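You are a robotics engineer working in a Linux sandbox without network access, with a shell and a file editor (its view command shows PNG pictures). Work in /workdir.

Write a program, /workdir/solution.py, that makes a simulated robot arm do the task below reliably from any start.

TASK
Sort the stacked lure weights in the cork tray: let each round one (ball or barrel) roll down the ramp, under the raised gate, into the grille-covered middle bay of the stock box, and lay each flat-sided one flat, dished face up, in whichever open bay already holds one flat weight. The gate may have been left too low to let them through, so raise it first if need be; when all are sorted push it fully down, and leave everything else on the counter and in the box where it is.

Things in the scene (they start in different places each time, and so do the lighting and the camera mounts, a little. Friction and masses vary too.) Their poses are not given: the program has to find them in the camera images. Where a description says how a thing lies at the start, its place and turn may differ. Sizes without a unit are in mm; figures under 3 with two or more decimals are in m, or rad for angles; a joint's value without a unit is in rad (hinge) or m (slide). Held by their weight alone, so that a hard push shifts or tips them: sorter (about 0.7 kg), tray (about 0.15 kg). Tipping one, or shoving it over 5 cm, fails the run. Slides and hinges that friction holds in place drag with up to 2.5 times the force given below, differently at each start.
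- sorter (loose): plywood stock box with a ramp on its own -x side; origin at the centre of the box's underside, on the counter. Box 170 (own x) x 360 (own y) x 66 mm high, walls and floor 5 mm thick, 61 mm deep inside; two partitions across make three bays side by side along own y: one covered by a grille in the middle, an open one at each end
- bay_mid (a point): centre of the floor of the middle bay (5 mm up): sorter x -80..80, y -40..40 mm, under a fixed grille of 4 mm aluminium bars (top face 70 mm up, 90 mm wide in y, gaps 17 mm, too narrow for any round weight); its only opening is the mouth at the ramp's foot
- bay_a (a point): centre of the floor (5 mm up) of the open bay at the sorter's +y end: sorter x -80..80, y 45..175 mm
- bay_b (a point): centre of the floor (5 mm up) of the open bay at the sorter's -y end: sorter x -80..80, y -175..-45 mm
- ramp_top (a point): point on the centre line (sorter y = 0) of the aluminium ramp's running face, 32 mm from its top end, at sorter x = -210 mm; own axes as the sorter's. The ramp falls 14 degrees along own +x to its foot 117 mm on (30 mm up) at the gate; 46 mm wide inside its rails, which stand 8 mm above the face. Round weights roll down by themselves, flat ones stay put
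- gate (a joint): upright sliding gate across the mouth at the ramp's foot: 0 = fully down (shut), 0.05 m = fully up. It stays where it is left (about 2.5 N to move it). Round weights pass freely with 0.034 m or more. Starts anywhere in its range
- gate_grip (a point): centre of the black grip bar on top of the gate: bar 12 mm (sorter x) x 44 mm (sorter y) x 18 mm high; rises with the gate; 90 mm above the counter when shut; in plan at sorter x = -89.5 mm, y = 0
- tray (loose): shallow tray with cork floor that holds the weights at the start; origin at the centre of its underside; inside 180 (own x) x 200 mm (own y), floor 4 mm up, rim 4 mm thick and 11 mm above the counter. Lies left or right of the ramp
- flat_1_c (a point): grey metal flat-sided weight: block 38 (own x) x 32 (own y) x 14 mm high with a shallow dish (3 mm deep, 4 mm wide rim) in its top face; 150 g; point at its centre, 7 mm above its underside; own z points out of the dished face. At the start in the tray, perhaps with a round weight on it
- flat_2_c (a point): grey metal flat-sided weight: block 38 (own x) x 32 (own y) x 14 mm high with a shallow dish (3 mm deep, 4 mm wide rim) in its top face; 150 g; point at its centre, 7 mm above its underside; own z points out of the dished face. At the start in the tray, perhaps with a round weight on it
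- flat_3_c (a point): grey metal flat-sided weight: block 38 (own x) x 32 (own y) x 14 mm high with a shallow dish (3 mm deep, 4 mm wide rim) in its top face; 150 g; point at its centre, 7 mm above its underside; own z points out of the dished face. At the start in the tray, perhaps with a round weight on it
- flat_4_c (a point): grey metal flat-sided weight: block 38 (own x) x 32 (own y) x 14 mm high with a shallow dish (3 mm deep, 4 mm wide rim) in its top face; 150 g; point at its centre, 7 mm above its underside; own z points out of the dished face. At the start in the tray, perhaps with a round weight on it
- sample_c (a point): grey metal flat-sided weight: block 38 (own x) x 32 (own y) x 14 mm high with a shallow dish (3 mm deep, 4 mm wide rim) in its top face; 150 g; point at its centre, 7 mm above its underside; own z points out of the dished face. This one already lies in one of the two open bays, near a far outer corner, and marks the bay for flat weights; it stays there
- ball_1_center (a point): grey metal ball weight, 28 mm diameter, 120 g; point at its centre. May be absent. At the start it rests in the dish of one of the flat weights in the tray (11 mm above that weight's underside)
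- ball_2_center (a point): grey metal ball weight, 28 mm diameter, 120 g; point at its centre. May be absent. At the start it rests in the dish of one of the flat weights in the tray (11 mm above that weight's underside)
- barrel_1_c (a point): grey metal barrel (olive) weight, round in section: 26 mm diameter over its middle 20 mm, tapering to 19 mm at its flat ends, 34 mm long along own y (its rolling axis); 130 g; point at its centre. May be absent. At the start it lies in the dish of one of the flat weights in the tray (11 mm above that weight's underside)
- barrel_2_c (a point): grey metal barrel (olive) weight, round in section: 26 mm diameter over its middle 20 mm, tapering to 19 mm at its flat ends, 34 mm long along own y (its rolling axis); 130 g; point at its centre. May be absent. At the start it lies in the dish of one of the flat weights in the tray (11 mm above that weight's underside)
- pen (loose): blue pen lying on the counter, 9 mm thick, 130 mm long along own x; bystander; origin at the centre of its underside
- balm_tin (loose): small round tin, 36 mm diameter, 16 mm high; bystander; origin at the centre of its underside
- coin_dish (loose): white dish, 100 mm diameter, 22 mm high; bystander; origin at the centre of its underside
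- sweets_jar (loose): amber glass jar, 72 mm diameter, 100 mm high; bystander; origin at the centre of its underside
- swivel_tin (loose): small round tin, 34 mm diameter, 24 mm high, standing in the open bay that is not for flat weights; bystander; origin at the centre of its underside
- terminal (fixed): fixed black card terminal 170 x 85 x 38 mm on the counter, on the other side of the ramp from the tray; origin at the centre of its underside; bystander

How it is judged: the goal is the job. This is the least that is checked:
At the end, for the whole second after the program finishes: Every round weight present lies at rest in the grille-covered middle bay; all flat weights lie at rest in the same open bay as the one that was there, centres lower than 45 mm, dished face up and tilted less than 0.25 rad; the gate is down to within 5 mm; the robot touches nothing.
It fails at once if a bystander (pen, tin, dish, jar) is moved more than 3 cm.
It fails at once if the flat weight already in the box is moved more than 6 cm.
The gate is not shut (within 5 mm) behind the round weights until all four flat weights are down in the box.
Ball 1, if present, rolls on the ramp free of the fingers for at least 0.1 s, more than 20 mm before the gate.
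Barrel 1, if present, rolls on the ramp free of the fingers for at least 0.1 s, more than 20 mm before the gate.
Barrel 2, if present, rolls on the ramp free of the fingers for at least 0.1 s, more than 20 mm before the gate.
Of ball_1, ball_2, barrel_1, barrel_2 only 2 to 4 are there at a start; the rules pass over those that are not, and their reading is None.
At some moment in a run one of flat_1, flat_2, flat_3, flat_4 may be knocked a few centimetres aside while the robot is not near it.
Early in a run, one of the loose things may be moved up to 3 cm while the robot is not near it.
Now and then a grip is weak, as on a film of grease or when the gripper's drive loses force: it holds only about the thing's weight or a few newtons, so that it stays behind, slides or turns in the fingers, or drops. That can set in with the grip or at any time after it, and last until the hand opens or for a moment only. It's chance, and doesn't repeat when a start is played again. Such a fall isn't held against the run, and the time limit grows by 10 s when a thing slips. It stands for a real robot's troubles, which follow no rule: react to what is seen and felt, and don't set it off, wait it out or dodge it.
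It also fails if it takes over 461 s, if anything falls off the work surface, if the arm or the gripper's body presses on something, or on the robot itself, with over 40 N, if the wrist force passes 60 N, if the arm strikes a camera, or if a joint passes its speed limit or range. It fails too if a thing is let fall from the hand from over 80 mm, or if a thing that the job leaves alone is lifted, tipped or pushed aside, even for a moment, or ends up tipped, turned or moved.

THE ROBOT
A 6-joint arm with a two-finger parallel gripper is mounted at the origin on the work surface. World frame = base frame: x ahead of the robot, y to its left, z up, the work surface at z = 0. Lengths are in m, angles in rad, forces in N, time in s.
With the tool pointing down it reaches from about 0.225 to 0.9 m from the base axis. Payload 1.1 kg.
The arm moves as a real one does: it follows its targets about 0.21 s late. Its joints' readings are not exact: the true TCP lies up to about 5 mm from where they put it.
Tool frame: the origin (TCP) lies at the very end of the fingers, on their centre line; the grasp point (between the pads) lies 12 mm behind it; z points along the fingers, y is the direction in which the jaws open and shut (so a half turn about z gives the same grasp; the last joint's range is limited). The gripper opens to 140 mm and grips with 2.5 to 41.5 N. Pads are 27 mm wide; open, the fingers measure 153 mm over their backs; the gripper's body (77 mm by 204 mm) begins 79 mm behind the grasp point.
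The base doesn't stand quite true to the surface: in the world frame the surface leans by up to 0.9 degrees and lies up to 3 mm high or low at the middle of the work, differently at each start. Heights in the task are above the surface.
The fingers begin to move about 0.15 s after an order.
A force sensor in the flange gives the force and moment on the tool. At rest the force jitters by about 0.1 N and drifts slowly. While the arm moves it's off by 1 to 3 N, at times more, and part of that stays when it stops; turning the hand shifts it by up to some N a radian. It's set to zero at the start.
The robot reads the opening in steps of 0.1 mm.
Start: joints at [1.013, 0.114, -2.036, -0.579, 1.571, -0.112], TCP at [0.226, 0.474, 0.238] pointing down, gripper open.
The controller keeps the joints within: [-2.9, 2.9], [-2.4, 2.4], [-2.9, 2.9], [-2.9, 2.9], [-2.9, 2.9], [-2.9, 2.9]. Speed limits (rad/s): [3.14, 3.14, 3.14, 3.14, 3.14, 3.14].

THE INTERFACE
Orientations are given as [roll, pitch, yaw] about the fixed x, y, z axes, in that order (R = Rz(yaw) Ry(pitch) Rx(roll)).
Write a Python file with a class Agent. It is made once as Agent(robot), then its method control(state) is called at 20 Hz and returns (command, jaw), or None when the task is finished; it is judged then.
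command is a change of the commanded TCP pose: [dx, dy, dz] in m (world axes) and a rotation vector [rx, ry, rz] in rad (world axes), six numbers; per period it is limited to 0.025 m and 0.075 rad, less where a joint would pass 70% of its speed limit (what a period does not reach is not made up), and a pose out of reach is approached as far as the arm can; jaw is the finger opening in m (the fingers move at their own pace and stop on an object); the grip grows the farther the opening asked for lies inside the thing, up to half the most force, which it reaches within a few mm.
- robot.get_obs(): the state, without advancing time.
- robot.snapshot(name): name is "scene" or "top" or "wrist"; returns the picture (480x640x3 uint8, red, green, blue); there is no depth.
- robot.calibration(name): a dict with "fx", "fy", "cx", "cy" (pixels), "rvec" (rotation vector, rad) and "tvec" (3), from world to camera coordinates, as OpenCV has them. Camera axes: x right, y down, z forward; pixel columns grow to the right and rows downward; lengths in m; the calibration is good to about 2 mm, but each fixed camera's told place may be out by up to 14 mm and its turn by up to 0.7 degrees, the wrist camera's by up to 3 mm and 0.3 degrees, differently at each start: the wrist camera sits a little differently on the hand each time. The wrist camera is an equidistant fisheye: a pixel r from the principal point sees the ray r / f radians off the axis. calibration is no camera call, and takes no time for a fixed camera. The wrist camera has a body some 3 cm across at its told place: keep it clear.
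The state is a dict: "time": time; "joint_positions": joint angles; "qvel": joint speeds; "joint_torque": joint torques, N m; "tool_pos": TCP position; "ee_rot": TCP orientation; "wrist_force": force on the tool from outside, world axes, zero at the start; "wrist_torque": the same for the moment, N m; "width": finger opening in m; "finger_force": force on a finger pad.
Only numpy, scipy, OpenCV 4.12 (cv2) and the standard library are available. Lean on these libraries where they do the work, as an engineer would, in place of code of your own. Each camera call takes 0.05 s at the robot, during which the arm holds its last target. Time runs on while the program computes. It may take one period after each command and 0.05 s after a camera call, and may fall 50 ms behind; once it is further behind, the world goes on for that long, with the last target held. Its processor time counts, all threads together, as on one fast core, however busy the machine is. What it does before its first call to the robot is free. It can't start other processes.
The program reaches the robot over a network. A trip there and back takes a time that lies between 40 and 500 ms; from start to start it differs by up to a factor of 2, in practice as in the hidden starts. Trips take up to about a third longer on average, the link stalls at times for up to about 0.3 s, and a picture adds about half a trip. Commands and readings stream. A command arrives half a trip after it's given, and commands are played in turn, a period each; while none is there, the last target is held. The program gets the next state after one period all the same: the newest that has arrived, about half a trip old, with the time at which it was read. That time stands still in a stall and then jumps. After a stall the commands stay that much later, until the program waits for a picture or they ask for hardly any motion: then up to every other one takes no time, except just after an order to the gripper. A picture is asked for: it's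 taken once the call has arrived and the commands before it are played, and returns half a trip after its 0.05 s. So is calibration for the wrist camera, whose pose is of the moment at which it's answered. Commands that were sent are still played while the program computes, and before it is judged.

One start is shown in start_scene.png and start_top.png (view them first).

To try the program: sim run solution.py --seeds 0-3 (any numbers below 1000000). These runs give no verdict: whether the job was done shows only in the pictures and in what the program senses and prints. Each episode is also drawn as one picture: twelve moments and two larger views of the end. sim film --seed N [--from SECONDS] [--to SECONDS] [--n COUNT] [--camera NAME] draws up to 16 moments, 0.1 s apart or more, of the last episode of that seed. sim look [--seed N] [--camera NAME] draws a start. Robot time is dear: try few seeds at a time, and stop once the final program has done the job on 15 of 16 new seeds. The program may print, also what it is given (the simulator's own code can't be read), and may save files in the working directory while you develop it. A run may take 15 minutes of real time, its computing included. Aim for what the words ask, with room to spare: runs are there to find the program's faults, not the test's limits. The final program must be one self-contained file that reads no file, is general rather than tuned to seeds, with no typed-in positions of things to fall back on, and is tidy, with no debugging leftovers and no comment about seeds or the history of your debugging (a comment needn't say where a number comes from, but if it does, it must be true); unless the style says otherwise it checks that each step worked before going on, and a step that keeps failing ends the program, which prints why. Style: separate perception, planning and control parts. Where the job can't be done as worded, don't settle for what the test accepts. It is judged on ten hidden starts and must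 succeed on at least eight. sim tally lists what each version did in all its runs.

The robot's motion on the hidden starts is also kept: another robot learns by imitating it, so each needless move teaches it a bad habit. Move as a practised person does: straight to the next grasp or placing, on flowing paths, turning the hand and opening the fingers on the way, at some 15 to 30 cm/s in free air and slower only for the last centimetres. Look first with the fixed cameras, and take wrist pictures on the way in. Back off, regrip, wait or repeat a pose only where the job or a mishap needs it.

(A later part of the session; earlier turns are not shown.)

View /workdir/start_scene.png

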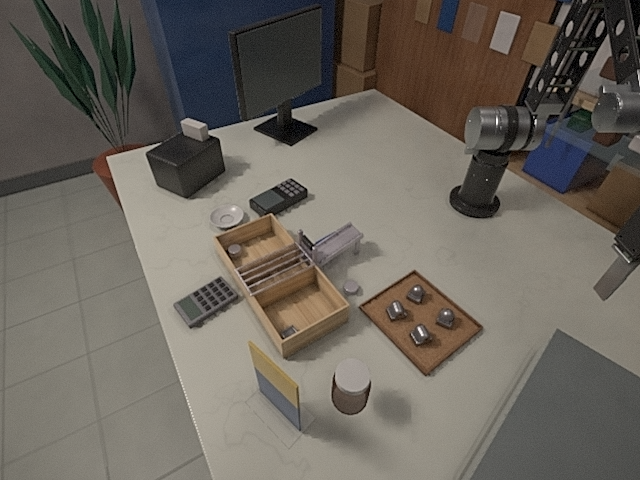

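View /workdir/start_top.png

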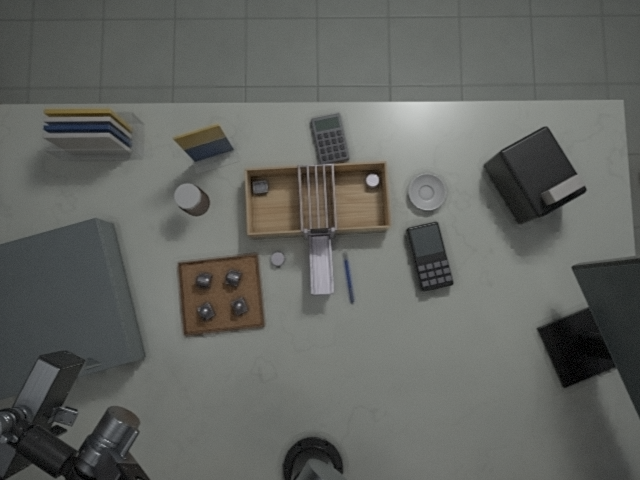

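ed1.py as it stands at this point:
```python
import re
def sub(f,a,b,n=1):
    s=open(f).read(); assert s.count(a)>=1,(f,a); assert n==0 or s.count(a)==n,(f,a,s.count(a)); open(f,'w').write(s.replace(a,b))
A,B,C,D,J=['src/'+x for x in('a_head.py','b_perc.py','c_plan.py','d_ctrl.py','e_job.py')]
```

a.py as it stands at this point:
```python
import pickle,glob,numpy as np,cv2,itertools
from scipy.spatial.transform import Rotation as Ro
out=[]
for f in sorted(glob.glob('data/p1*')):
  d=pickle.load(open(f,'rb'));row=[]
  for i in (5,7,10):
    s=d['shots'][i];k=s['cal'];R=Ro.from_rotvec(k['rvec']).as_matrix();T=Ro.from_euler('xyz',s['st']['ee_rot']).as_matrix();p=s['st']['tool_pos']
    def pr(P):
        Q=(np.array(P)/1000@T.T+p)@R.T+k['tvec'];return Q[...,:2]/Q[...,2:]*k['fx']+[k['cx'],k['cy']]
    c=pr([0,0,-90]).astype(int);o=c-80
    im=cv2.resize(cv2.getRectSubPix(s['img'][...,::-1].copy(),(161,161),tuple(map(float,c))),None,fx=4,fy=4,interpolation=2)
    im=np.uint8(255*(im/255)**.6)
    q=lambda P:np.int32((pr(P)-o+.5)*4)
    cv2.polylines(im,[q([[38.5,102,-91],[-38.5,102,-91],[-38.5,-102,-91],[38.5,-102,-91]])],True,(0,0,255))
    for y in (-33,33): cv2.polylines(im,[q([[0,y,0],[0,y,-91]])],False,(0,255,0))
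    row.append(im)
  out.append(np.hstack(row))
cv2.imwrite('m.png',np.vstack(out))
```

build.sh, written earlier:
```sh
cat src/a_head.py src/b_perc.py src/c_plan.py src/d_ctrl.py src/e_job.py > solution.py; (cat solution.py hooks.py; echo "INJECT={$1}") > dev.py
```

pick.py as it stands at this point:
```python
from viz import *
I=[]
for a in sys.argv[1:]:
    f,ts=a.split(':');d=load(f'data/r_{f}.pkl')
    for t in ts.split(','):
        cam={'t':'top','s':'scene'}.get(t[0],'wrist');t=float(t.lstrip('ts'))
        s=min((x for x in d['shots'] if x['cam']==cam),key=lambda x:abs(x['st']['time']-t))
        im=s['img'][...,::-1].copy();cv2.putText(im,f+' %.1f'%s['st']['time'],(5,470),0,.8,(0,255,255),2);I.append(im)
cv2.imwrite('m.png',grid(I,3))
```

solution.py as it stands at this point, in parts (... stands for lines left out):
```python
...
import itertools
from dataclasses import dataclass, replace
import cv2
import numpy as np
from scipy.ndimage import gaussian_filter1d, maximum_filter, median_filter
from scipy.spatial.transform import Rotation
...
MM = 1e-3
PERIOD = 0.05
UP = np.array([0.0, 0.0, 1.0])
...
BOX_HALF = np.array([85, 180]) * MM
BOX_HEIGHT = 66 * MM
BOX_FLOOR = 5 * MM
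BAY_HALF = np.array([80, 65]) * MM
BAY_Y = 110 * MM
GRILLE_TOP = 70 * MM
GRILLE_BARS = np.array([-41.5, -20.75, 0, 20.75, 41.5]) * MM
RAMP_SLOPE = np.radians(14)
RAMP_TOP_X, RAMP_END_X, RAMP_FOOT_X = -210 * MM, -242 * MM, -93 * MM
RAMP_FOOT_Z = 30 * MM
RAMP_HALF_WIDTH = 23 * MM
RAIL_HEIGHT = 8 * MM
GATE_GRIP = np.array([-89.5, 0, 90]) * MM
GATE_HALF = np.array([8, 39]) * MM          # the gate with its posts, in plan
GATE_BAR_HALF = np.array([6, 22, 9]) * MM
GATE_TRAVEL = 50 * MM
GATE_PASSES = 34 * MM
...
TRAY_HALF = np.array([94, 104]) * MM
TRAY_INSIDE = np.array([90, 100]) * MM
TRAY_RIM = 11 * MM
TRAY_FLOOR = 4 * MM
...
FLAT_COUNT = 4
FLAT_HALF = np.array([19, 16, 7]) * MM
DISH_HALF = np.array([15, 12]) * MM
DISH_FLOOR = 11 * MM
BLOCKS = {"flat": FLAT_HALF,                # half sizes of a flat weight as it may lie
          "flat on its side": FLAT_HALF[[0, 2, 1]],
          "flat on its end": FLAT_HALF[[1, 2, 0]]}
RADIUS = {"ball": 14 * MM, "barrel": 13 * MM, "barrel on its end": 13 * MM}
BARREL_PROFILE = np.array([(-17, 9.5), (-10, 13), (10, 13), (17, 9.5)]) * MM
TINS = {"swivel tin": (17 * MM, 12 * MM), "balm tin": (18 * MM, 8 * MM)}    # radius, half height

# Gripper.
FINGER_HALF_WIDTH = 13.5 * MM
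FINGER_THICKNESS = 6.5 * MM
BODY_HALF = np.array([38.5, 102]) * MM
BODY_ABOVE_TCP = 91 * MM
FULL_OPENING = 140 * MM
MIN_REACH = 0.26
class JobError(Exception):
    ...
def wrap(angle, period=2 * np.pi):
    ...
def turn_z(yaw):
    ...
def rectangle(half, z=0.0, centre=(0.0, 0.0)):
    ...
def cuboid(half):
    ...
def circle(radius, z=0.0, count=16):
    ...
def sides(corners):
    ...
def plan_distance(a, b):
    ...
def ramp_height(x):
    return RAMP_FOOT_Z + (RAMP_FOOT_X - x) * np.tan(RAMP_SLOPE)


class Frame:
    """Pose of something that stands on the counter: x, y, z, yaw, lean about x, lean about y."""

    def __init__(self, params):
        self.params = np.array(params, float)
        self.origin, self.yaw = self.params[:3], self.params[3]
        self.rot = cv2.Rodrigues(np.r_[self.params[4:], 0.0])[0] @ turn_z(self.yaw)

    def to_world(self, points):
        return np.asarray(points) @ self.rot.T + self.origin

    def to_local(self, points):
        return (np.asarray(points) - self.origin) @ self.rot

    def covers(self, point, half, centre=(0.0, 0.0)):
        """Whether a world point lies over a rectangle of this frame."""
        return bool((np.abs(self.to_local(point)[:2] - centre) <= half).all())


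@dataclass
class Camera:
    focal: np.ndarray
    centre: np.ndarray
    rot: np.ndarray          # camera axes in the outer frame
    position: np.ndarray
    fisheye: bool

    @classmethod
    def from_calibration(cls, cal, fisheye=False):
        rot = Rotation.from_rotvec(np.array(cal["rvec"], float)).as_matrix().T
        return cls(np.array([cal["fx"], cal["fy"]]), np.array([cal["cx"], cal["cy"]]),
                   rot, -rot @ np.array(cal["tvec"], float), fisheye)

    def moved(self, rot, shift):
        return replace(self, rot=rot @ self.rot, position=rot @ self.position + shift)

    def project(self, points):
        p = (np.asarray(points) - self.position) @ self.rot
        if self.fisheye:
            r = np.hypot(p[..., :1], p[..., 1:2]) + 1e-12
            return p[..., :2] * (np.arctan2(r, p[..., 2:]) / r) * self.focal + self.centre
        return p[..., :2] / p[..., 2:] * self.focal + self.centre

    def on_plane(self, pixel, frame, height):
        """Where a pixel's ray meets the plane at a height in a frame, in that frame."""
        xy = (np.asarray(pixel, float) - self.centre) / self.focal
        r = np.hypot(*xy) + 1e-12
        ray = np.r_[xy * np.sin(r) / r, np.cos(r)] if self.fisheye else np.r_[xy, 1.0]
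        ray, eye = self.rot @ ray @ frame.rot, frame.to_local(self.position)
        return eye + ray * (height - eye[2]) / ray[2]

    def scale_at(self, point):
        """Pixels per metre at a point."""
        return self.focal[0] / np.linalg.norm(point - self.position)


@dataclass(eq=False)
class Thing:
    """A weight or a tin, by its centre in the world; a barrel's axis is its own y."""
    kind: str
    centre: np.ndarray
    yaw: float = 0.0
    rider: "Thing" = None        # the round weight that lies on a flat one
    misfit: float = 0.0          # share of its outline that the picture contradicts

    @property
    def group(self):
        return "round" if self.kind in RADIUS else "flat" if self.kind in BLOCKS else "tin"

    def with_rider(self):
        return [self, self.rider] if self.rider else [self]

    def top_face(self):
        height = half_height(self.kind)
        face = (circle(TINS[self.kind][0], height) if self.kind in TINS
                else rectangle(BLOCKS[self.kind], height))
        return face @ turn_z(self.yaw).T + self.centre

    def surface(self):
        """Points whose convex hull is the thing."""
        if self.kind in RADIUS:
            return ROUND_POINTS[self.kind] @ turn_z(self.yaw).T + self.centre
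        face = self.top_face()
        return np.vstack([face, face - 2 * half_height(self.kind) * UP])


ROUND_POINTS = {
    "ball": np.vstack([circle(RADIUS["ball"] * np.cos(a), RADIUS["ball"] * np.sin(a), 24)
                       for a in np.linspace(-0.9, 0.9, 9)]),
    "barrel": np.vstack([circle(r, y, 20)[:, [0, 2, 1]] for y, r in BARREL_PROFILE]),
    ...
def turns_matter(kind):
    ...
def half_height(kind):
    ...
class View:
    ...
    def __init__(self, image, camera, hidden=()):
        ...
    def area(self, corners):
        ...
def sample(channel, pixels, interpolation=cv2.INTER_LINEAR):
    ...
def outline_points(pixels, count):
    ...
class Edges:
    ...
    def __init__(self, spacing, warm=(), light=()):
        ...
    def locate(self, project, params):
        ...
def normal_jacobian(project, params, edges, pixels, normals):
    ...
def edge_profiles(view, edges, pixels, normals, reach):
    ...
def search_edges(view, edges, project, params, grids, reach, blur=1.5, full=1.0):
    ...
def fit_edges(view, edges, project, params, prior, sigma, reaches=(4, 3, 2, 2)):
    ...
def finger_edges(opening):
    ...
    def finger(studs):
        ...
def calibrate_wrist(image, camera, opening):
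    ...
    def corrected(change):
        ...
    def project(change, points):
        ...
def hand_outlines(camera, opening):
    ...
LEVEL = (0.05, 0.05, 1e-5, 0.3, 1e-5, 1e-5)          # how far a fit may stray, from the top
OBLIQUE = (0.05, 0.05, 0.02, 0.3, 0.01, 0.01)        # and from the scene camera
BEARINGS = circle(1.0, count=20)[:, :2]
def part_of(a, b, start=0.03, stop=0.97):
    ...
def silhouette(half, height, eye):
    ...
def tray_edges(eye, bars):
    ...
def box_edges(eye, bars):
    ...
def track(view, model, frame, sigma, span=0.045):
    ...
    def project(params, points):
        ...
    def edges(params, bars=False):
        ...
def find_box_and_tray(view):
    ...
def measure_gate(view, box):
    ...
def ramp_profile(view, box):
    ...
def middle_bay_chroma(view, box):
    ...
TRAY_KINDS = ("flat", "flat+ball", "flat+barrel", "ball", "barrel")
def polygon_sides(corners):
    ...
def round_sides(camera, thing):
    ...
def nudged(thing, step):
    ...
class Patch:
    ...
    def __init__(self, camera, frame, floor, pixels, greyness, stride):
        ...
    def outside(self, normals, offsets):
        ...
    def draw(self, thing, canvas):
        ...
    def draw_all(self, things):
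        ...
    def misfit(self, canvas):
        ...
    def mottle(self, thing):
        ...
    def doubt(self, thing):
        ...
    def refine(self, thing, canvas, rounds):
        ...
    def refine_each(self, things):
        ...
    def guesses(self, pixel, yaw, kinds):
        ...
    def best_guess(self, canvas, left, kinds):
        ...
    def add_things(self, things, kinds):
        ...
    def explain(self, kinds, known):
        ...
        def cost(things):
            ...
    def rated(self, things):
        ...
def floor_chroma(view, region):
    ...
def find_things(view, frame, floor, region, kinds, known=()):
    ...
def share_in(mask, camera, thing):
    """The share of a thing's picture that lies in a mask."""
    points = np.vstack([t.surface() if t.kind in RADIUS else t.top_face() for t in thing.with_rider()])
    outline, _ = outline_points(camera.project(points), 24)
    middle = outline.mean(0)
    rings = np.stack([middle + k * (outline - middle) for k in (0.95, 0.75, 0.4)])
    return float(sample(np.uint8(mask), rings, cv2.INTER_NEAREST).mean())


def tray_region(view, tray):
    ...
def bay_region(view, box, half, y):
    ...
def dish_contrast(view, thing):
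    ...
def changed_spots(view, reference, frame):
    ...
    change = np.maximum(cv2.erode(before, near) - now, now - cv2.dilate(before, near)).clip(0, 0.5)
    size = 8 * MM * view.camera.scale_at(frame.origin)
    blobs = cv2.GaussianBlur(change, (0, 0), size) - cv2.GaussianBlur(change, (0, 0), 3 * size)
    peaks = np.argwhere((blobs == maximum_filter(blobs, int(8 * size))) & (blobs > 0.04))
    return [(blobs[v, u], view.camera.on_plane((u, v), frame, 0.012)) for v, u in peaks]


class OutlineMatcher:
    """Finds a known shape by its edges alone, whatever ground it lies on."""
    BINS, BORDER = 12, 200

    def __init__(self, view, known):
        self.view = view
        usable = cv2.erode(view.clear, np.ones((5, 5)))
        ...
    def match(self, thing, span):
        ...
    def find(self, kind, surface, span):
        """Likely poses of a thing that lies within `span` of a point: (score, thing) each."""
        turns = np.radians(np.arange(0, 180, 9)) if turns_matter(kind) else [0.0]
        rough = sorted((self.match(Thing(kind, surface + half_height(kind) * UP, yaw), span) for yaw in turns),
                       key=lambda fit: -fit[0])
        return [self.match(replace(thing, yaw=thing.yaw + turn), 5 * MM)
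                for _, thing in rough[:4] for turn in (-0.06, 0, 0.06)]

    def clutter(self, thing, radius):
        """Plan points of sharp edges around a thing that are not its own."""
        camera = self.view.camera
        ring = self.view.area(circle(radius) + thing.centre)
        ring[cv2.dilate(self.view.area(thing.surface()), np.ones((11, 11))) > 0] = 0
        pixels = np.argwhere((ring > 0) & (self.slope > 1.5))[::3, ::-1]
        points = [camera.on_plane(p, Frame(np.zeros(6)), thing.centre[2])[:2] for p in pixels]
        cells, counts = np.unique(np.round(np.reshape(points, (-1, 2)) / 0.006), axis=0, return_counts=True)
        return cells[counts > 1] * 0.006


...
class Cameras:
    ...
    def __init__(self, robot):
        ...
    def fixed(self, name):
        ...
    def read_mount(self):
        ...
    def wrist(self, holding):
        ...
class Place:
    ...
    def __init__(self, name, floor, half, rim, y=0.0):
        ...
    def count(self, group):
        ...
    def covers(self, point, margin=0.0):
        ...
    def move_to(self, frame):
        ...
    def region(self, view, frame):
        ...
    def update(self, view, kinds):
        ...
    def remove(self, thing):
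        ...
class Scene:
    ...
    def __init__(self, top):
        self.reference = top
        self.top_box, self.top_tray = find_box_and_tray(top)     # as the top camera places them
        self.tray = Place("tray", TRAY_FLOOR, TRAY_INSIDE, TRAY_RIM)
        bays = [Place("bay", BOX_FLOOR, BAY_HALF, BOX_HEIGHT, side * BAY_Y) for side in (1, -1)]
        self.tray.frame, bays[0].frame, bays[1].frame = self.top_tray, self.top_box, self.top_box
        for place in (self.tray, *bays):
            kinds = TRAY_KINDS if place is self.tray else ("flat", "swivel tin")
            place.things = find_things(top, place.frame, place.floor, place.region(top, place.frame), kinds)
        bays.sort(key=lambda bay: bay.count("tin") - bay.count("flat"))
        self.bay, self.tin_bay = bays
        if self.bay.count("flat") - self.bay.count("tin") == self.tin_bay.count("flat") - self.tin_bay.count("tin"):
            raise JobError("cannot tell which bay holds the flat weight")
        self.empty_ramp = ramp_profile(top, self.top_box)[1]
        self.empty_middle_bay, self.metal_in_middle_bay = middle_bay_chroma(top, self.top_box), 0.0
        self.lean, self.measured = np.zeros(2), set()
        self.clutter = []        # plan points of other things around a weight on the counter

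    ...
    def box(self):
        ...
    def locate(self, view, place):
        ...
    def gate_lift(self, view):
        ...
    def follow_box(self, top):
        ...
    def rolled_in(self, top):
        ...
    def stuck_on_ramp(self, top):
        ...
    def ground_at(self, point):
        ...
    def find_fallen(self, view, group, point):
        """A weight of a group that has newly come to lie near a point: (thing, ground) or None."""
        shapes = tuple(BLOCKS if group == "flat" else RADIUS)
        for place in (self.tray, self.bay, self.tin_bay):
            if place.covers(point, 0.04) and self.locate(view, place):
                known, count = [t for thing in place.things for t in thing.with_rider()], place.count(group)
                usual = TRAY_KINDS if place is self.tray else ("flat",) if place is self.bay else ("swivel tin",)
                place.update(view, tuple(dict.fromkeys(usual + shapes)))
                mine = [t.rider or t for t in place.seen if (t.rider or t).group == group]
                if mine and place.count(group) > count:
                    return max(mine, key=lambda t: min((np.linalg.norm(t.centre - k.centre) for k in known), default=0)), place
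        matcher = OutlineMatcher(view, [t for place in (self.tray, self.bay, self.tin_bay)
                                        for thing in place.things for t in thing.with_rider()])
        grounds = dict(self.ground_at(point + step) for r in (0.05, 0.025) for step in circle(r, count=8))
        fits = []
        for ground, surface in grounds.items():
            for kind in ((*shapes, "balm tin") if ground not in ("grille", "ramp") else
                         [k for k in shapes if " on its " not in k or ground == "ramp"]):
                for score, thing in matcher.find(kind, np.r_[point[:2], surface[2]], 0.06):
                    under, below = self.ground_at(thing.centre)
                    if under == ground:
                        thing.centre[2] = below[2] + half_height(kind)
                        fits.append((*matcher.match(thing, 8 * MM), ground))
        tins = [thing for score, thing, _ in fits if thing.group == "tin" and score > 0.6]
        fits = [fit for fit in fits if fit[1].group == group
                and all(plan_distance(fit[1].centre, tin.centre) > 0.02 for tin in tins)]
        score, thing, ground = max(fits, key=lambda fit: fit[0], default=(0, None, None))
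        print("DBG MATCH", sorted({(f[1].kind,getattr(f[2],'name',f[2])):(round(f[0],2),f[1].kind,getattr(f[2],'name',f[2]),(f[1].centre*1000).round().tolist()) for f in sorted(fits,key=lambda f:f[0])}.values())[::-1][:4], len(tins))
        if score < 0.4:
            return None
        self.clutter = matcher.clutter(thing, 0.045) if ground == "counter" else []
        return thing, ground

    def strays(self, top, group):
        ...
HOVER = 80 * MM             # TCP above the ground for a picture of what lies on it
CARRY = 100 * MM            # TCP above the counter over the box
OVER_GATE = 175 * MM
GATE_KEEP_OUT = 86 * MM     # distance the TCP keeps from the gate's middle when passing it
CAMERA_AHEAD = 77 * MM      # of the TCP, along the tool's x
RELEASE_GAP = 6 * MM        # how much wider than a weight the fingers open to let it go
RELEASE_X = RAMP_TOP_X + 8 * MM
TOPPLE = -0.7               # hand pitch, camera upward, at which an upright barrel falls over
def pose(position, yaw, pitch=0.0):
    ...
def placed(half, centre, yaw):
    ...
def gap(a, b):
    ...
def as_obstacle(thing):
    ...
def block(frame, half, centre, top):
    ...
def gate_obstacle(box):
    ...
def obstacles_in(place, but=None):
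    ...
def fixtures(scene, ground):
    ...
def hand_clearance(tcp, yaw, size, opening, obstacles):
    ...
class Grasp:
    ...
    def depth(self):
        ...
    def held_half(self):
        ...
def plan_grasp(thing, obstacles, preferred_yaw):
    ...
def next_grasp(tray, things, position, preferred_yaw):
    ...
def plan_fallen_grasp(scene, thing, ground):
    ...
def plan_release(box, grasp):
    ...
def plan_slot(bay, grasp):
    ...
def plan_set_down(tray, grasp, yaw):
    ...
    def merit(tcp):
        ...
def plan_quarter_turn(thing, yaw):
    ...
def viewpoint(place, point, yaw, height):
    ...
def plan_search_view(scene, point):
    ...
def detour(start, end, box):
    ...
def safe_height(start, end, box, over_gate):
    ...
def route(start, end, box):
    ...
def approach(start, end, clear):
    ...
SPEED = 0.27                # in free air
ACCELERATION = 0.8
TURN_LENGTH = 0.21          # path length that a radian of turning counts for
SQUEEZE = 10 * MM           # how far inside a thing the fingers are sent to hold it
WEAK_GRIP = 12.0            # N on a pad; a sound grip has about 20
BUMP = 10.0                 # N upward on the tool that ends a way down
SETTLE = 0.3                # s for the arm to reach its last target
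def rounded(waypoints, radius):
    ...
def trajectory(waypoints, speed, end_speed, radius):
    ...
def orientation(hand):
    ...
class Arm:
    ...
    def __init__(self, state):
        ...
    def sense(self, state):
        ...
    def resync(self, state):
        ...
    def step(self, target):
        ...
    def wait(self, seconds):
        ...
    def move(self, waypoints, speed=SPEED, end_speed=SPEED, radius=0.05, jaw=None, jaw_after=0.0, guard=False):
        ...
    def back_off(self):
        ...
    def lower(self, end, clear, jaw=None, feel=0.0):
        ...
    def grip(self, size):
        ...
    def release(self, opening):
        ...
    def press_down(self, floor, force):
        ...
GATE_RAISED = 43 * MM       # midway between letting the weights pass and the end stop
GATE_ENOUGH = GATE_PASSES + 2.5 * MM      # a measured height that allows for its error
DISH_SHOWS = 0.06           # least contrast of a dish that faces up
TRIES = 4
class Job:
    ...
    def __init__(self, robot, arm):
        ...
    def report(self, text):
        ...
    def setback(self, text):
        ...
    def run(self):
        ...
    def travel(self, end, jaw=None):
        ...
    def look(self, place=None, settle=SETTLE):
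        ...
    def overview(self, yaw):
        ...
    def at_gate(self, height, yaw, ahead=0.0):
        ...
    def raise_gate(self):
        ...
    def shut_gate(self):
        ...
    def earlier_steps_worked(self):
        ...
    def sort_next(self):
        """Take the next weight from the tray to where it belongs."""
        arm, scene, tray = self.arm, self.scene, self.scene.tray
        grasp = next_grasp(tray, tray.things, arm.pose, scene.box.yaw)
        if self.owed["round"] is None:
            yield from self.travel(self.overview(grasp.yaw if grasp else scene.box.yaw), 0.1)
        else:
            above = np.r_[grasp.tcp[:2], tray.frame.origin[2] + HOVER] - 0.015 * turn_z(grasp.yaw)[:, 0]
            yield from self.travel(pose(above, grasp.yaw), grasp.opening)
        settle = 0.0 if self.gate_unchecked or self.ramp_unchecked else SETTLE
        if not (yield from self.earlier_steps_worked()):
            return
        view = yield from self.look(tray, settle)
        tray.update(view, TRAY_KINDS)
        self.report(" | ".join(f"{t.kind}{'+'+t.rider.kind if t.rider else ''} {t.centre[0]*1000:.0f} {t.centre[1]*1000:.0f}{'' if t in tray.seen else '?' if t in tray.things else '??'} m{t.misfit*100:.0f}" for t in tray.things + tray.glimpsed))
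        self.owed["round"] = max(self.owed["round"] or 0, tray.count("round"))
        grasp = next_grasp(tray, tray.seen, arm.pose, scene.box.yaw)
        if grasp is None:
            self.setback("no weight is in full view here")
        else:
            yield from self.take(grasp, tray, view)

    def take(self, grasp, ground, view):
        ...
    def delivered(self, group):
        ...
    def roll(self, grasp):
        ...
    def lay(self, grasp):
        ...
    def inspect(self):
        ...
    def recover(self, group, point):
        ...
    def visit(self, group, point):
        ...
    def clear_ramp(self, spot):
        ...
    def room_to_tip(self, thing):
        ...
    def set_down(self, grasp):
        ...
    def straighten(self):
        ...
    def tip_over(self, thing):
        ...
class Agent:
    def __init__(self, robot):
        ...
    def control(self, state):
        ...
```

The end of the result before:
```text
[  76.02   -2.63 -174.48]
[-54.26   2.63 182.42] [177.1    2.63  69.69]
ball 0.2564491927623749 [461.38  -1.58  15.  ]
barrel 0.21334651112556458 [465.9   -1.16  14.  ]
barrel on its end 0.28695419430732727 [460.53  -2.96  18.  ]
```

```bash
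cd /workdir && python3 - <<'E'
exec(open('rp.py').read())
I=[]
for f,t,k,p in (('0146214',10.6,'barrel on its end',(.46,0,0.001)),('0197013',49.6,'flat',(.57,.105,-.002))):
  r=Run(f'data/r_{f}.pkl');v=r.view(r.at(t));m=OutlineMatcher(v,[])
  s,th=max(m.find(k,np.array(p),.06),key=lambda f:f[0]);print(s,th.centre*1000)
  for im in (v.image,cv2.cvtColor(np.uint8(np.clip(m.slope*128,0,255)),8),cv2.cvtColor(np.uint8(np.max(m.maps,0)[200:-200,200:-200]*255),8)):
    c=canvas(im,6);dots(c,outline_points(v.camera.project(th.surface()),30)[0],z=6);I.append(crop(c,v.camera,th.centre,42,6))
cv2.imwrite('m.png',grid(I,3))
E
```

View /workdir/m.png

```text
0.28695419430732727 [460.53  -2.96  18.  ]
0.46192774176597595 [553.91  79.51   5.  ]
```

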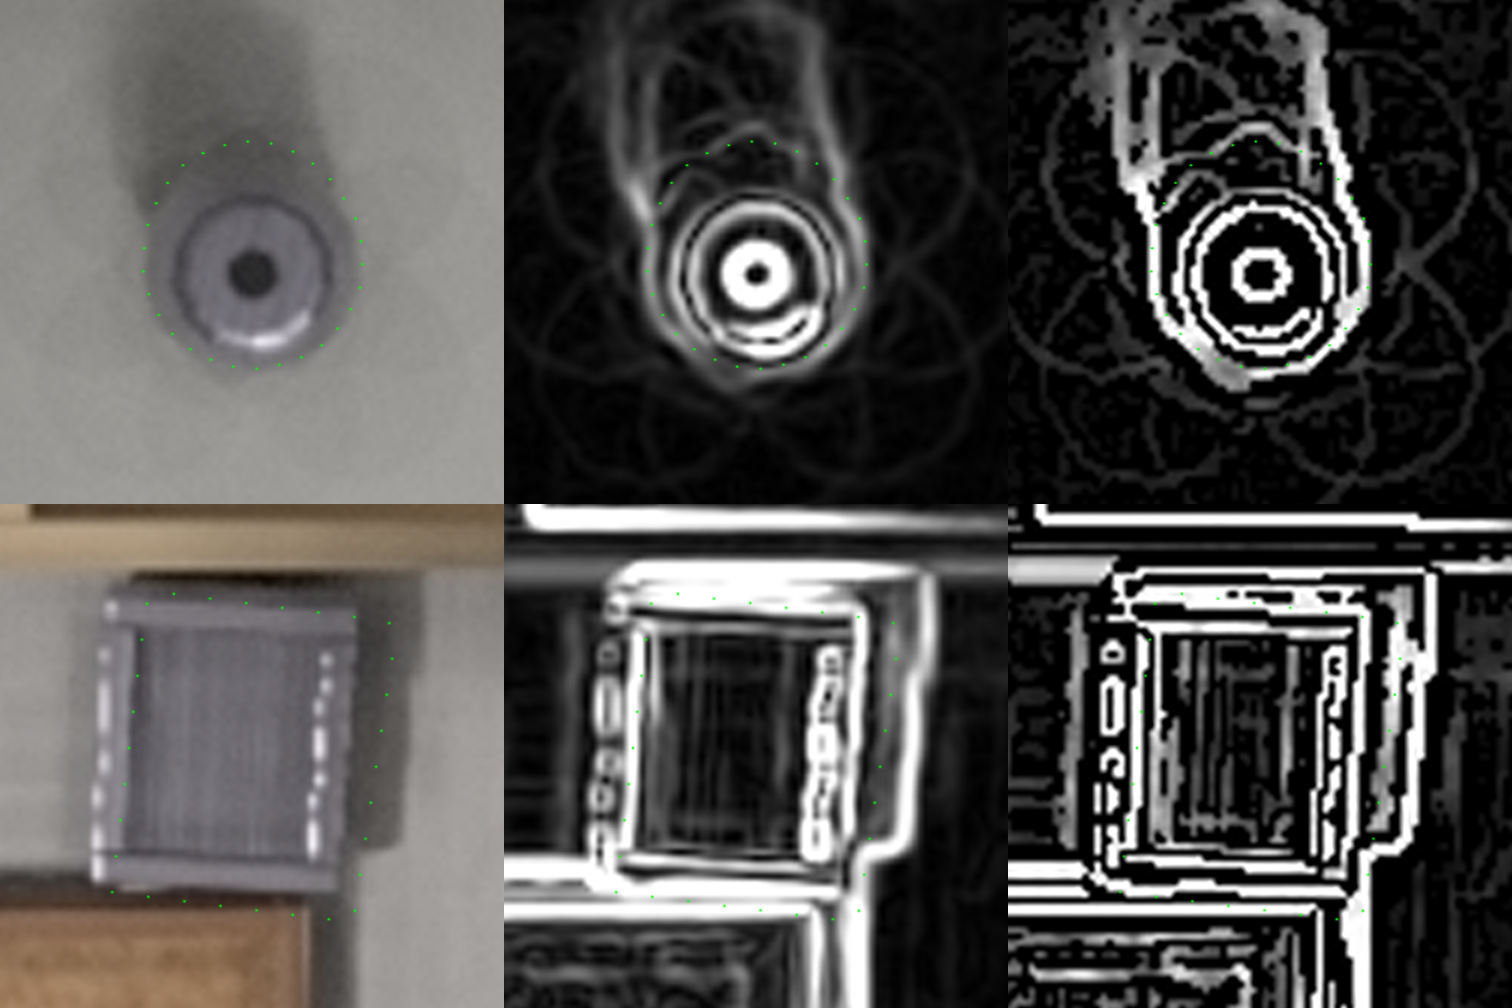

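```bash
cd /workdir && cat > t21.py <<'E'
exec(open('rp.py').read())
I=[]
for f in sorted(glob.glob('data/v1/r_*.pkl'))+['data/r_0259248.pkl']:
    r=Run(f);w=[x for x in r.shots if x['cam']=='wrist']
    x=min(w[:4],key=lambda x:plan_distance(x['st']['tool_pos'],r.tray.origin))
    rgb=cv2.GaussianBlur(np.float32(x['img']),(0,0),1)+4
    L=np.log(rgb);u=L[...,2]-L[...,1];vv=L[...,0]-L[...,1]
    g=(np.abs(u)<.2)&(rgb[...,1]>90);u-=np.median(u[g]);vv-=np.median(vv[g])
    I+=[x['img'][...,::-1][:400],np.uint8(np.clip(np.stack([128+900*u,128+0*u,128+900*vv],-1),0,255))[:400]]
cv2.imwrite('m.png',cv2.resize(grid(I,4),None,fx=.75,fy=.75,interpolation=cv2.INTER_AREA))
E
python3 t21.py
```

View /workdir/m.png

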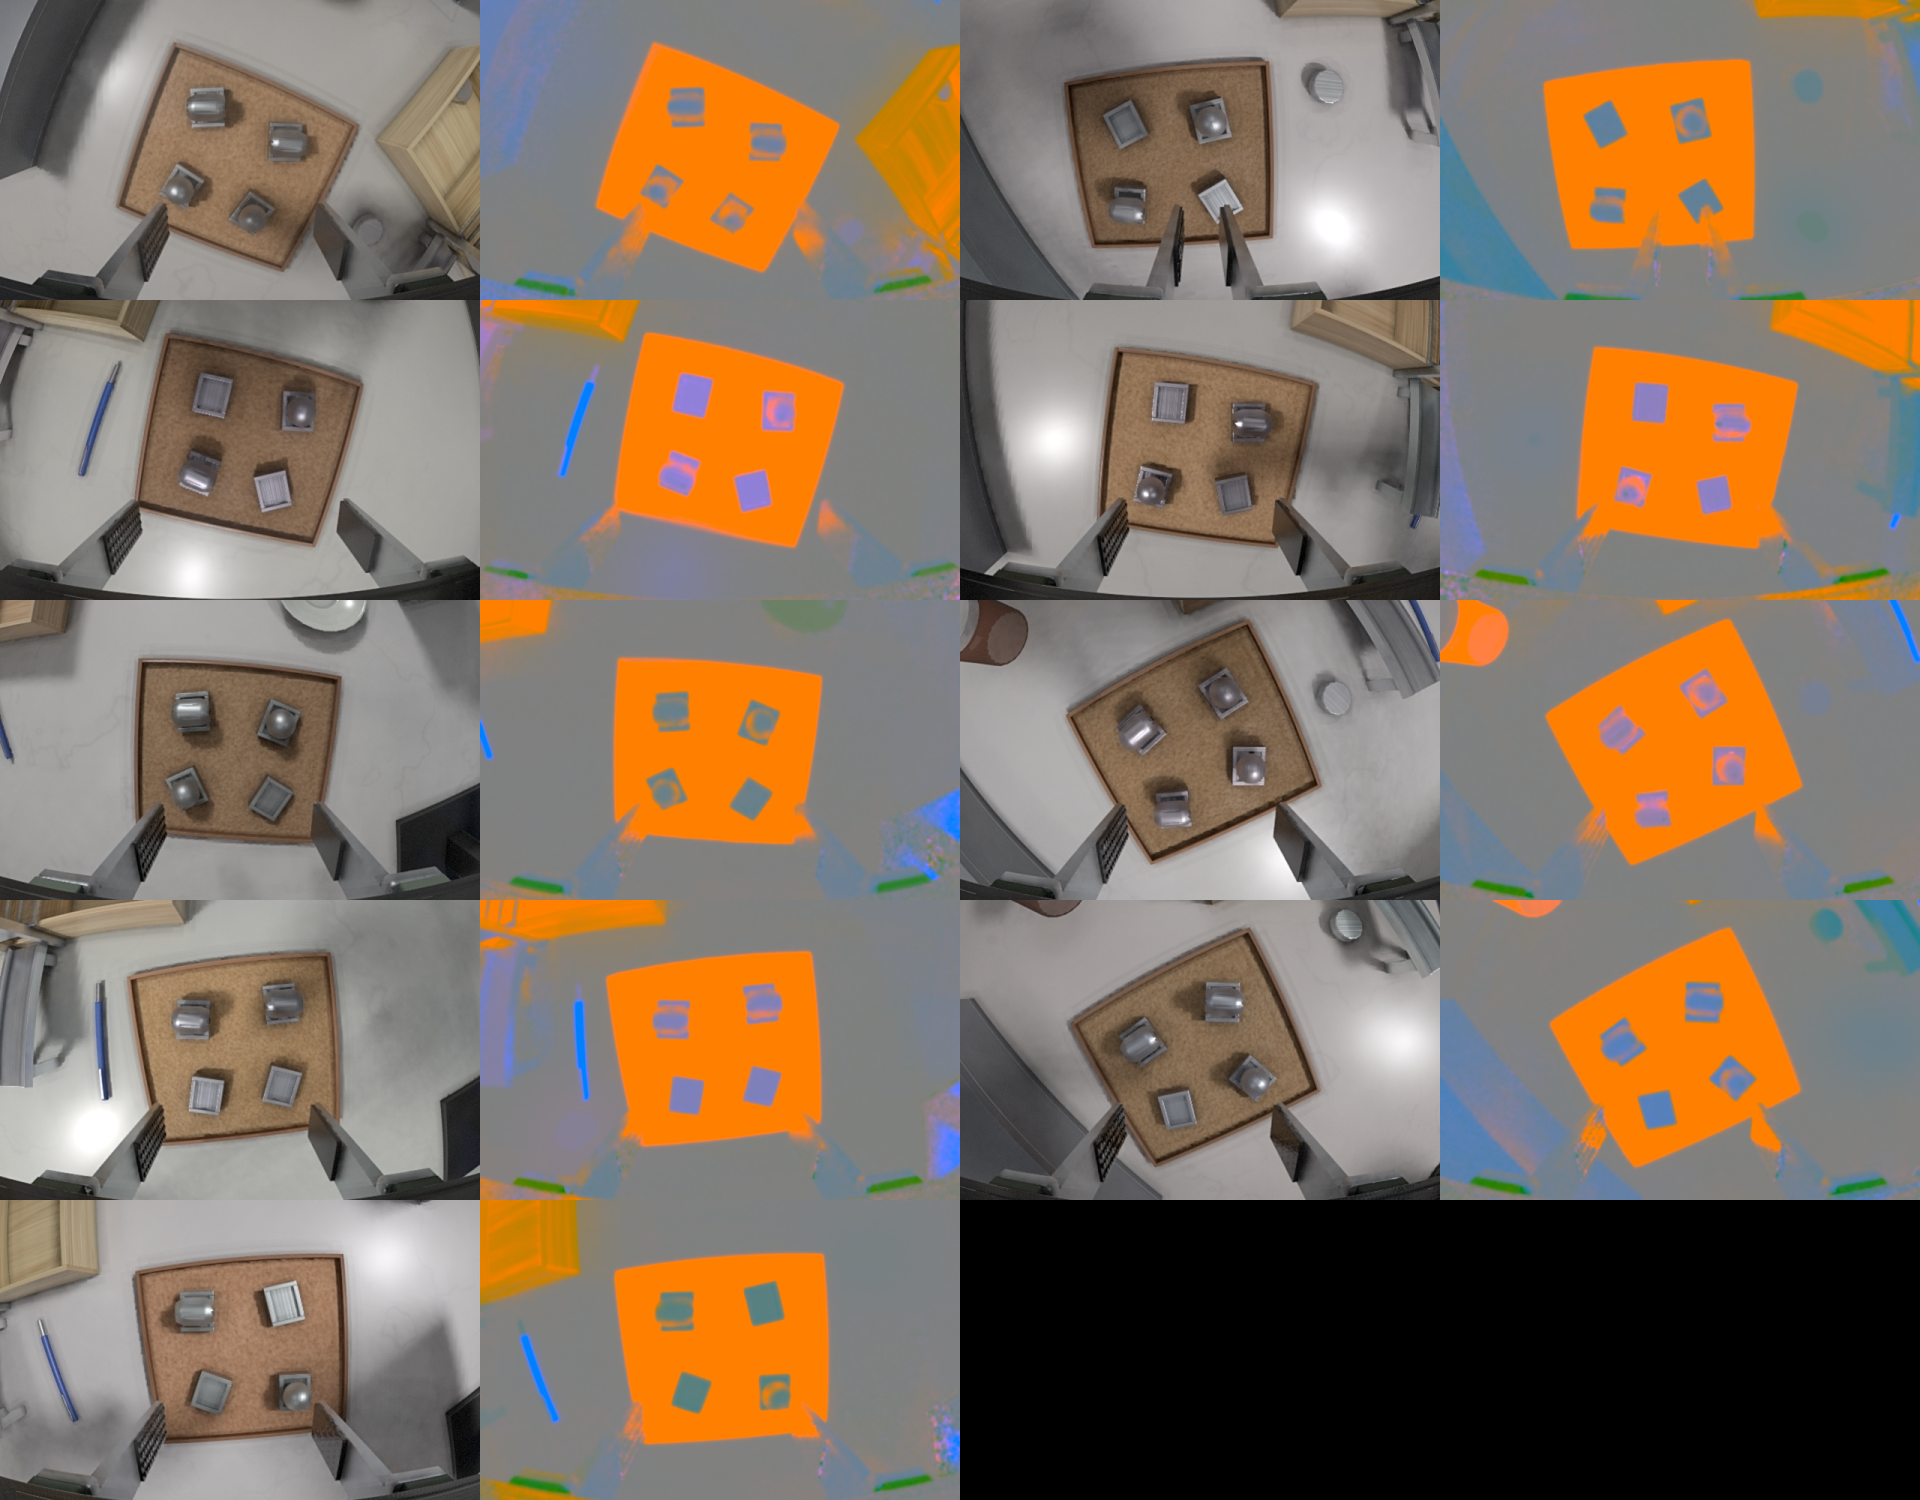

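```bash
cd /workdir && cat > ed3.py <<'E'
from ed1 import *
s=open(B).read()
a=s.index('class OutlineMatcher:');b=s.index('    def clutter(self')
s=s[:a]+'''def tint(view):
    """Red and blue relative to green, which shadows leave as they are."""
    rgb = np.log(cv2.GaussianBlur(view.image.astype(np.float32), (0, 0), 1.0) + 4)
    return rgb[..., [0, 2]] - rgb[..., 1:2]


def learn_tints(view, things):
    """The tints of the weights' metal and of the counter, from a picture of the tray."""
    colour = tint(view)
    tops = (sum(view.area(thing.top_face()) for thing in things if thing.group == "flat") * view.clear) > 0
    metal = tops & (view.chroma <= np.percentile(view.chroma[tops], 50))
    counter = (view.light > 0.8) & (np.abs(view.chroma) < 0.05) & (view.clear > 0)
    return np.median(colour[metal], axis=0), np.median(colour[counter], axis=0)


class OutlineMatcher:
    """Finds a known shape on any ground, by its edges and by the faint tint of the metal."""
    BINS, BORDER = 12, 200

    def __init__(self, view, known, tints):
        self.view = view
        usable = cv2.erode(view.clear, np.ones((5, 5)))
        for thing in known:
            usable[cv2.dilate(view.area(thing.surface()), np.ones((3, 3))) > 0] = 0
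        metal, counter = tints
        apart = np.linalg.norm(tint(view) - metal, axis=-1) / max(np.linalg.norm(counter - metal), 0.03)
        self.metal = np.pad(np.float32(np.clip(1.5 - 1.7 * apart, 0, 1) * usable), self.BORDER)
        slopes = []
        for channel, full in ((np.log(view.light + 0.15), 0.06), (view.chroma, 0.035)):
            channel = cv2.GaussianBlur(channel, (0, 0), 0.5) / full
            slopes.append((cv2.Sobel(channel, -1, 1, 0) + 1j * cv2.Sobel(channel, -1, 0, 1)) / 8 * usable)
        slope = np.where(np.abs(slopes[0]) > np.abs(slopes[1]), *slopes)
        self.slope, angle = np.float32(np.abs(slope)), np.float32(np.angle(slope))
        ridge = np.minimum(self.slope, 1) * (self.slope > 0.7 * cv2.dilate(self.slope, np.ones((3, 3))))
        self.edges = [np.pad(ridge * np.maximum(np.cos(2 * angle - 2 * np.pi * k / self.BINS), 0) ** 3,
                             self.BORDER) for k in range(self.BINS)]

    def around(self, channel, pixel, reach):
        u, v = np.int32(np.round(pixel.clip(-90, (730, 570)))) + self.BORDER
        return channel[v - reach:v + reach + 1, u - reach:u + reach + 1]

    def match(self, thing, span):
        """The best shift of a thing within `span`: (score, shifted thing).

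        Edges and tint each give up to 1. The worst supported side weighs in, so that the long
        straight edges of the ramp and the box do not pass.
        """
        camera, count = self.view.camera, 48
        reach = min(int(span * camera.scale_at(thing.centre)), 100)
        middle, ahead = camera.project([thing.centre, thing.centre + MM * turn_z(thing.yaw)[:, 0]])
        outline, out = outline_points(camera.project(thing.surface()), count)
        face, face_out = ((outline, out) if thing.kind in RADIUS
                          else outline_points(camera.project(thing.top_face()), count))

        def side_of(normal):
            return round((np.arctan2(*normal[::-1]) - np.arctan2(*(ahead - middle)[::-1])) / (np.pi / 2)) % 4

        edge, inside, outside = np.zeros((3, 4, 2 * reach + 1, 2 * reach + 1), np.float32)
        for point, normal in zip(face, face_out):
            k = round(np.arctan2(*normal[::-1]) / np.pi * self.BINS) % self.BINS
            edge[side_of(normal)] += self.around(self.edges[k], point, reach)
            for pixel in (point - 2 * normal, (point + face.mean(0)) / 2):
                inside[side_of(normal)] += self.around(self.metal, pixel, reach) / 2
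        for point, normal in zip(outline, out):
            outside[side_of(normal)] += self.around(self.metal, point + 2.5 * normal, reach)
        by_side = (edge + inside - outside) * 4 / count
        score = cv2.GaussianBlur(0.6 * by_side.mean(0) + 0.4 * by_side.min(0), (0, 0), 0.6)
        v, u = np.unravel_index(score.argmax(), score.shape)
        centre = camera.on_plane(middle + (u - reach, v - reach), Frame(np.zeros(6)), thing.centre[2])
        return float(score[v, u]), Thing(thing.kind, centre, thing.yaw)

    def find(self, kind, surface, span):
        """Likely poses of a thing that lies within `span` of a point: (score, thing) each."""
        turns = np.radians(np.arange(0, 180, 10)) if turns_matter(kind) else [0.0]
        centre = surface + half_height(kind) * UP
        rough = sorted((self.match(Thing(kind, centre, yaw), span) for yaw in turns), key=lambda fit: -fit[0])
        return [self.match(replace(thing, yaw=thing.yaw + turn), 5 * MM)
                for _, thing in rough[:3] for turn in (-0.06, 0, 0.06)]

'''+s[b:]
open(B,'w').write(s)
sub(B,'''for t in thing.with_rider()])
        grounds''','''for t in thing.with_rider()], self.tints)
        grounds''')
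sub(B,'''        self.clutter = []  ''','''        self.tints = None        # of the weights and of the counter
        self.clutter = []  ''')
sub(J,'''        tray.update(view, TRAY_KINDS)
''','''        tray.update(view, TRAY_KINDS)
        if scene.tints is None and any(thing.group == "flat" for thing in tray.seen):
            scene.tints = learn_tints(view, tray.seen)
''')
E
python3 ed3.py; sh build.sh; cat > t22.py <<'E'
exec(open('rp.py').read())
def prep(f):
    r=Run(f'data/r_{f}.pkl');w=[x for x in r.shots if x['cam']=='wrist']
    x=min(w[:2],key=lambda x:plan_distance(x['st']['tool_pos'],r.tray.origin));v=r.view(x)
    tr=track(v,tray_edges,r.tray,SG);th=find_things(v,tr,TRAY_FLOOR,tray_region(v,tr),TRAY_KINDS)
    return r,learn_tints(v,th)
I=[]
for f,t,p in (('0146214',10.6,(.46,0,0.001)),('0146214',17.5,(.47,.08,0.001)),('0146214',17.5,(.47,.04,0.045)),('0197013',49.6,(.57,.105,-.002)),('0197013',18.8,(.46,.02,-.002)),('0197013',18.8,(.37,.05,-.002)),('0197013',81,(.66,-.078,.066)),('0197013',81,(.56,-.078,.0))):
  r,tn=prep(f);v=r.view(r.at(t));t0=time.process_time();m=OutlineMatcher(v,[],tn)
  F=[max(m.find(k,np.array(p),.06),key=lambda f:f[0]) for k in (*RADIUS,*BLOCKS,'balm tin')]
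  print(f,t,np.array(tn).ravel()*100,[(t.kind,round(s,2)) for s,t in F],round(time.process_time()-t0,2))
  s,th=max(F,key=lambda f:f[0])
  for im in (v.image,cv2.cvtColor(np.uint8(m.metal[200:-200,200:-200]*255),8)):
    c=canvas(im,3);dots(c,outline_points(v.camera.project(th.surface()),30)[0],z=3);I.append(crop(c,v.camera,th.centre,70,3))
cv2.imwrite('m.png',grid(I,4))
E
python3 t22.py
```

View /workdir/m.png

```text
0146214 10.6 [ 2.75  6.97  0.83 -2.68] [('ball', 0.84), ('barrel', 0.61), ('barrel on its end', 0.89), ('flat', 0.44), ('flat on its side', 0.42), ('flat on its end', 0.54), ('balm tin', 0.57)] 0.71
0146214 17.5 [ 2.75  6.97  0.83 -2.68] [('ball', 0.58), ('barrel', 0.78), ('barrel on its end', 0.69), ('flat', 0.46), ('flat on its side', 0.55), ('flat on its end', 0.64), ('balm tin', 1.0)] 0.71
0146214 17.5 [ 2.75  6.97  0.83 -2.68] [('ball', 0.56), ('barrel', 0.39), ('barrel on its end', 0.54), ('flat', 0.44), ('flat on its side', 0.69), ('flat on its end', 0.7), ('balm tin', 0.37)] 0.79
0197013 49.6 [ 3.52  5.85  1.86 -1.32] [('ball', 0.35), ('barrel', 0.78), ('barrel on its end', 0.38), ('flat', 1.23), ('flat on its side', 0.63), ('flat on its end', 0.69), ('balm tin', 0.78)] 0.7
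0197013 18.8 [ 3.52  5.85  1.86 -1.32] [('ball', 0.11), ('barrel', 0.14), ('barrel on its end', 0.08), ('flat', 0.16), ('flat on its side', 0.27), ('flat on its end', 0.26), ('balm tin', 0.09)] 0.69
0197013 18.8 [ 3.52  5.85  1.86 -1.32] [('ball', 0.19), ('barrel', 0.19), ('barrel on its end', 0.2), ('flat', 0.23), ('flat on its side', 0.23), ('flat on its end', 0.24), ('balm tin', 0.36)] 0.87
0197013 81 [ 3.52  5.85  1.86 -1.32] [('ball', 0.54), ('barrel', 0.57), ('barrel on its end', 0.64), ('flat', 0.56), ('flat on its side', 0.6), ('flat on its end', 0.63), ('balm tin', 0.58)] 0.89
0197013 81 [ 3.52  5.85  1.86 -1.32] [('ball', 0.21), ('barrel', 0.32), ('barrel on its end', 0.22), ('flat', 0.34), ('flat on its side', 0.38), ('flat on its end', 0.35), ('balm tin', 0.16)] 0.68
```

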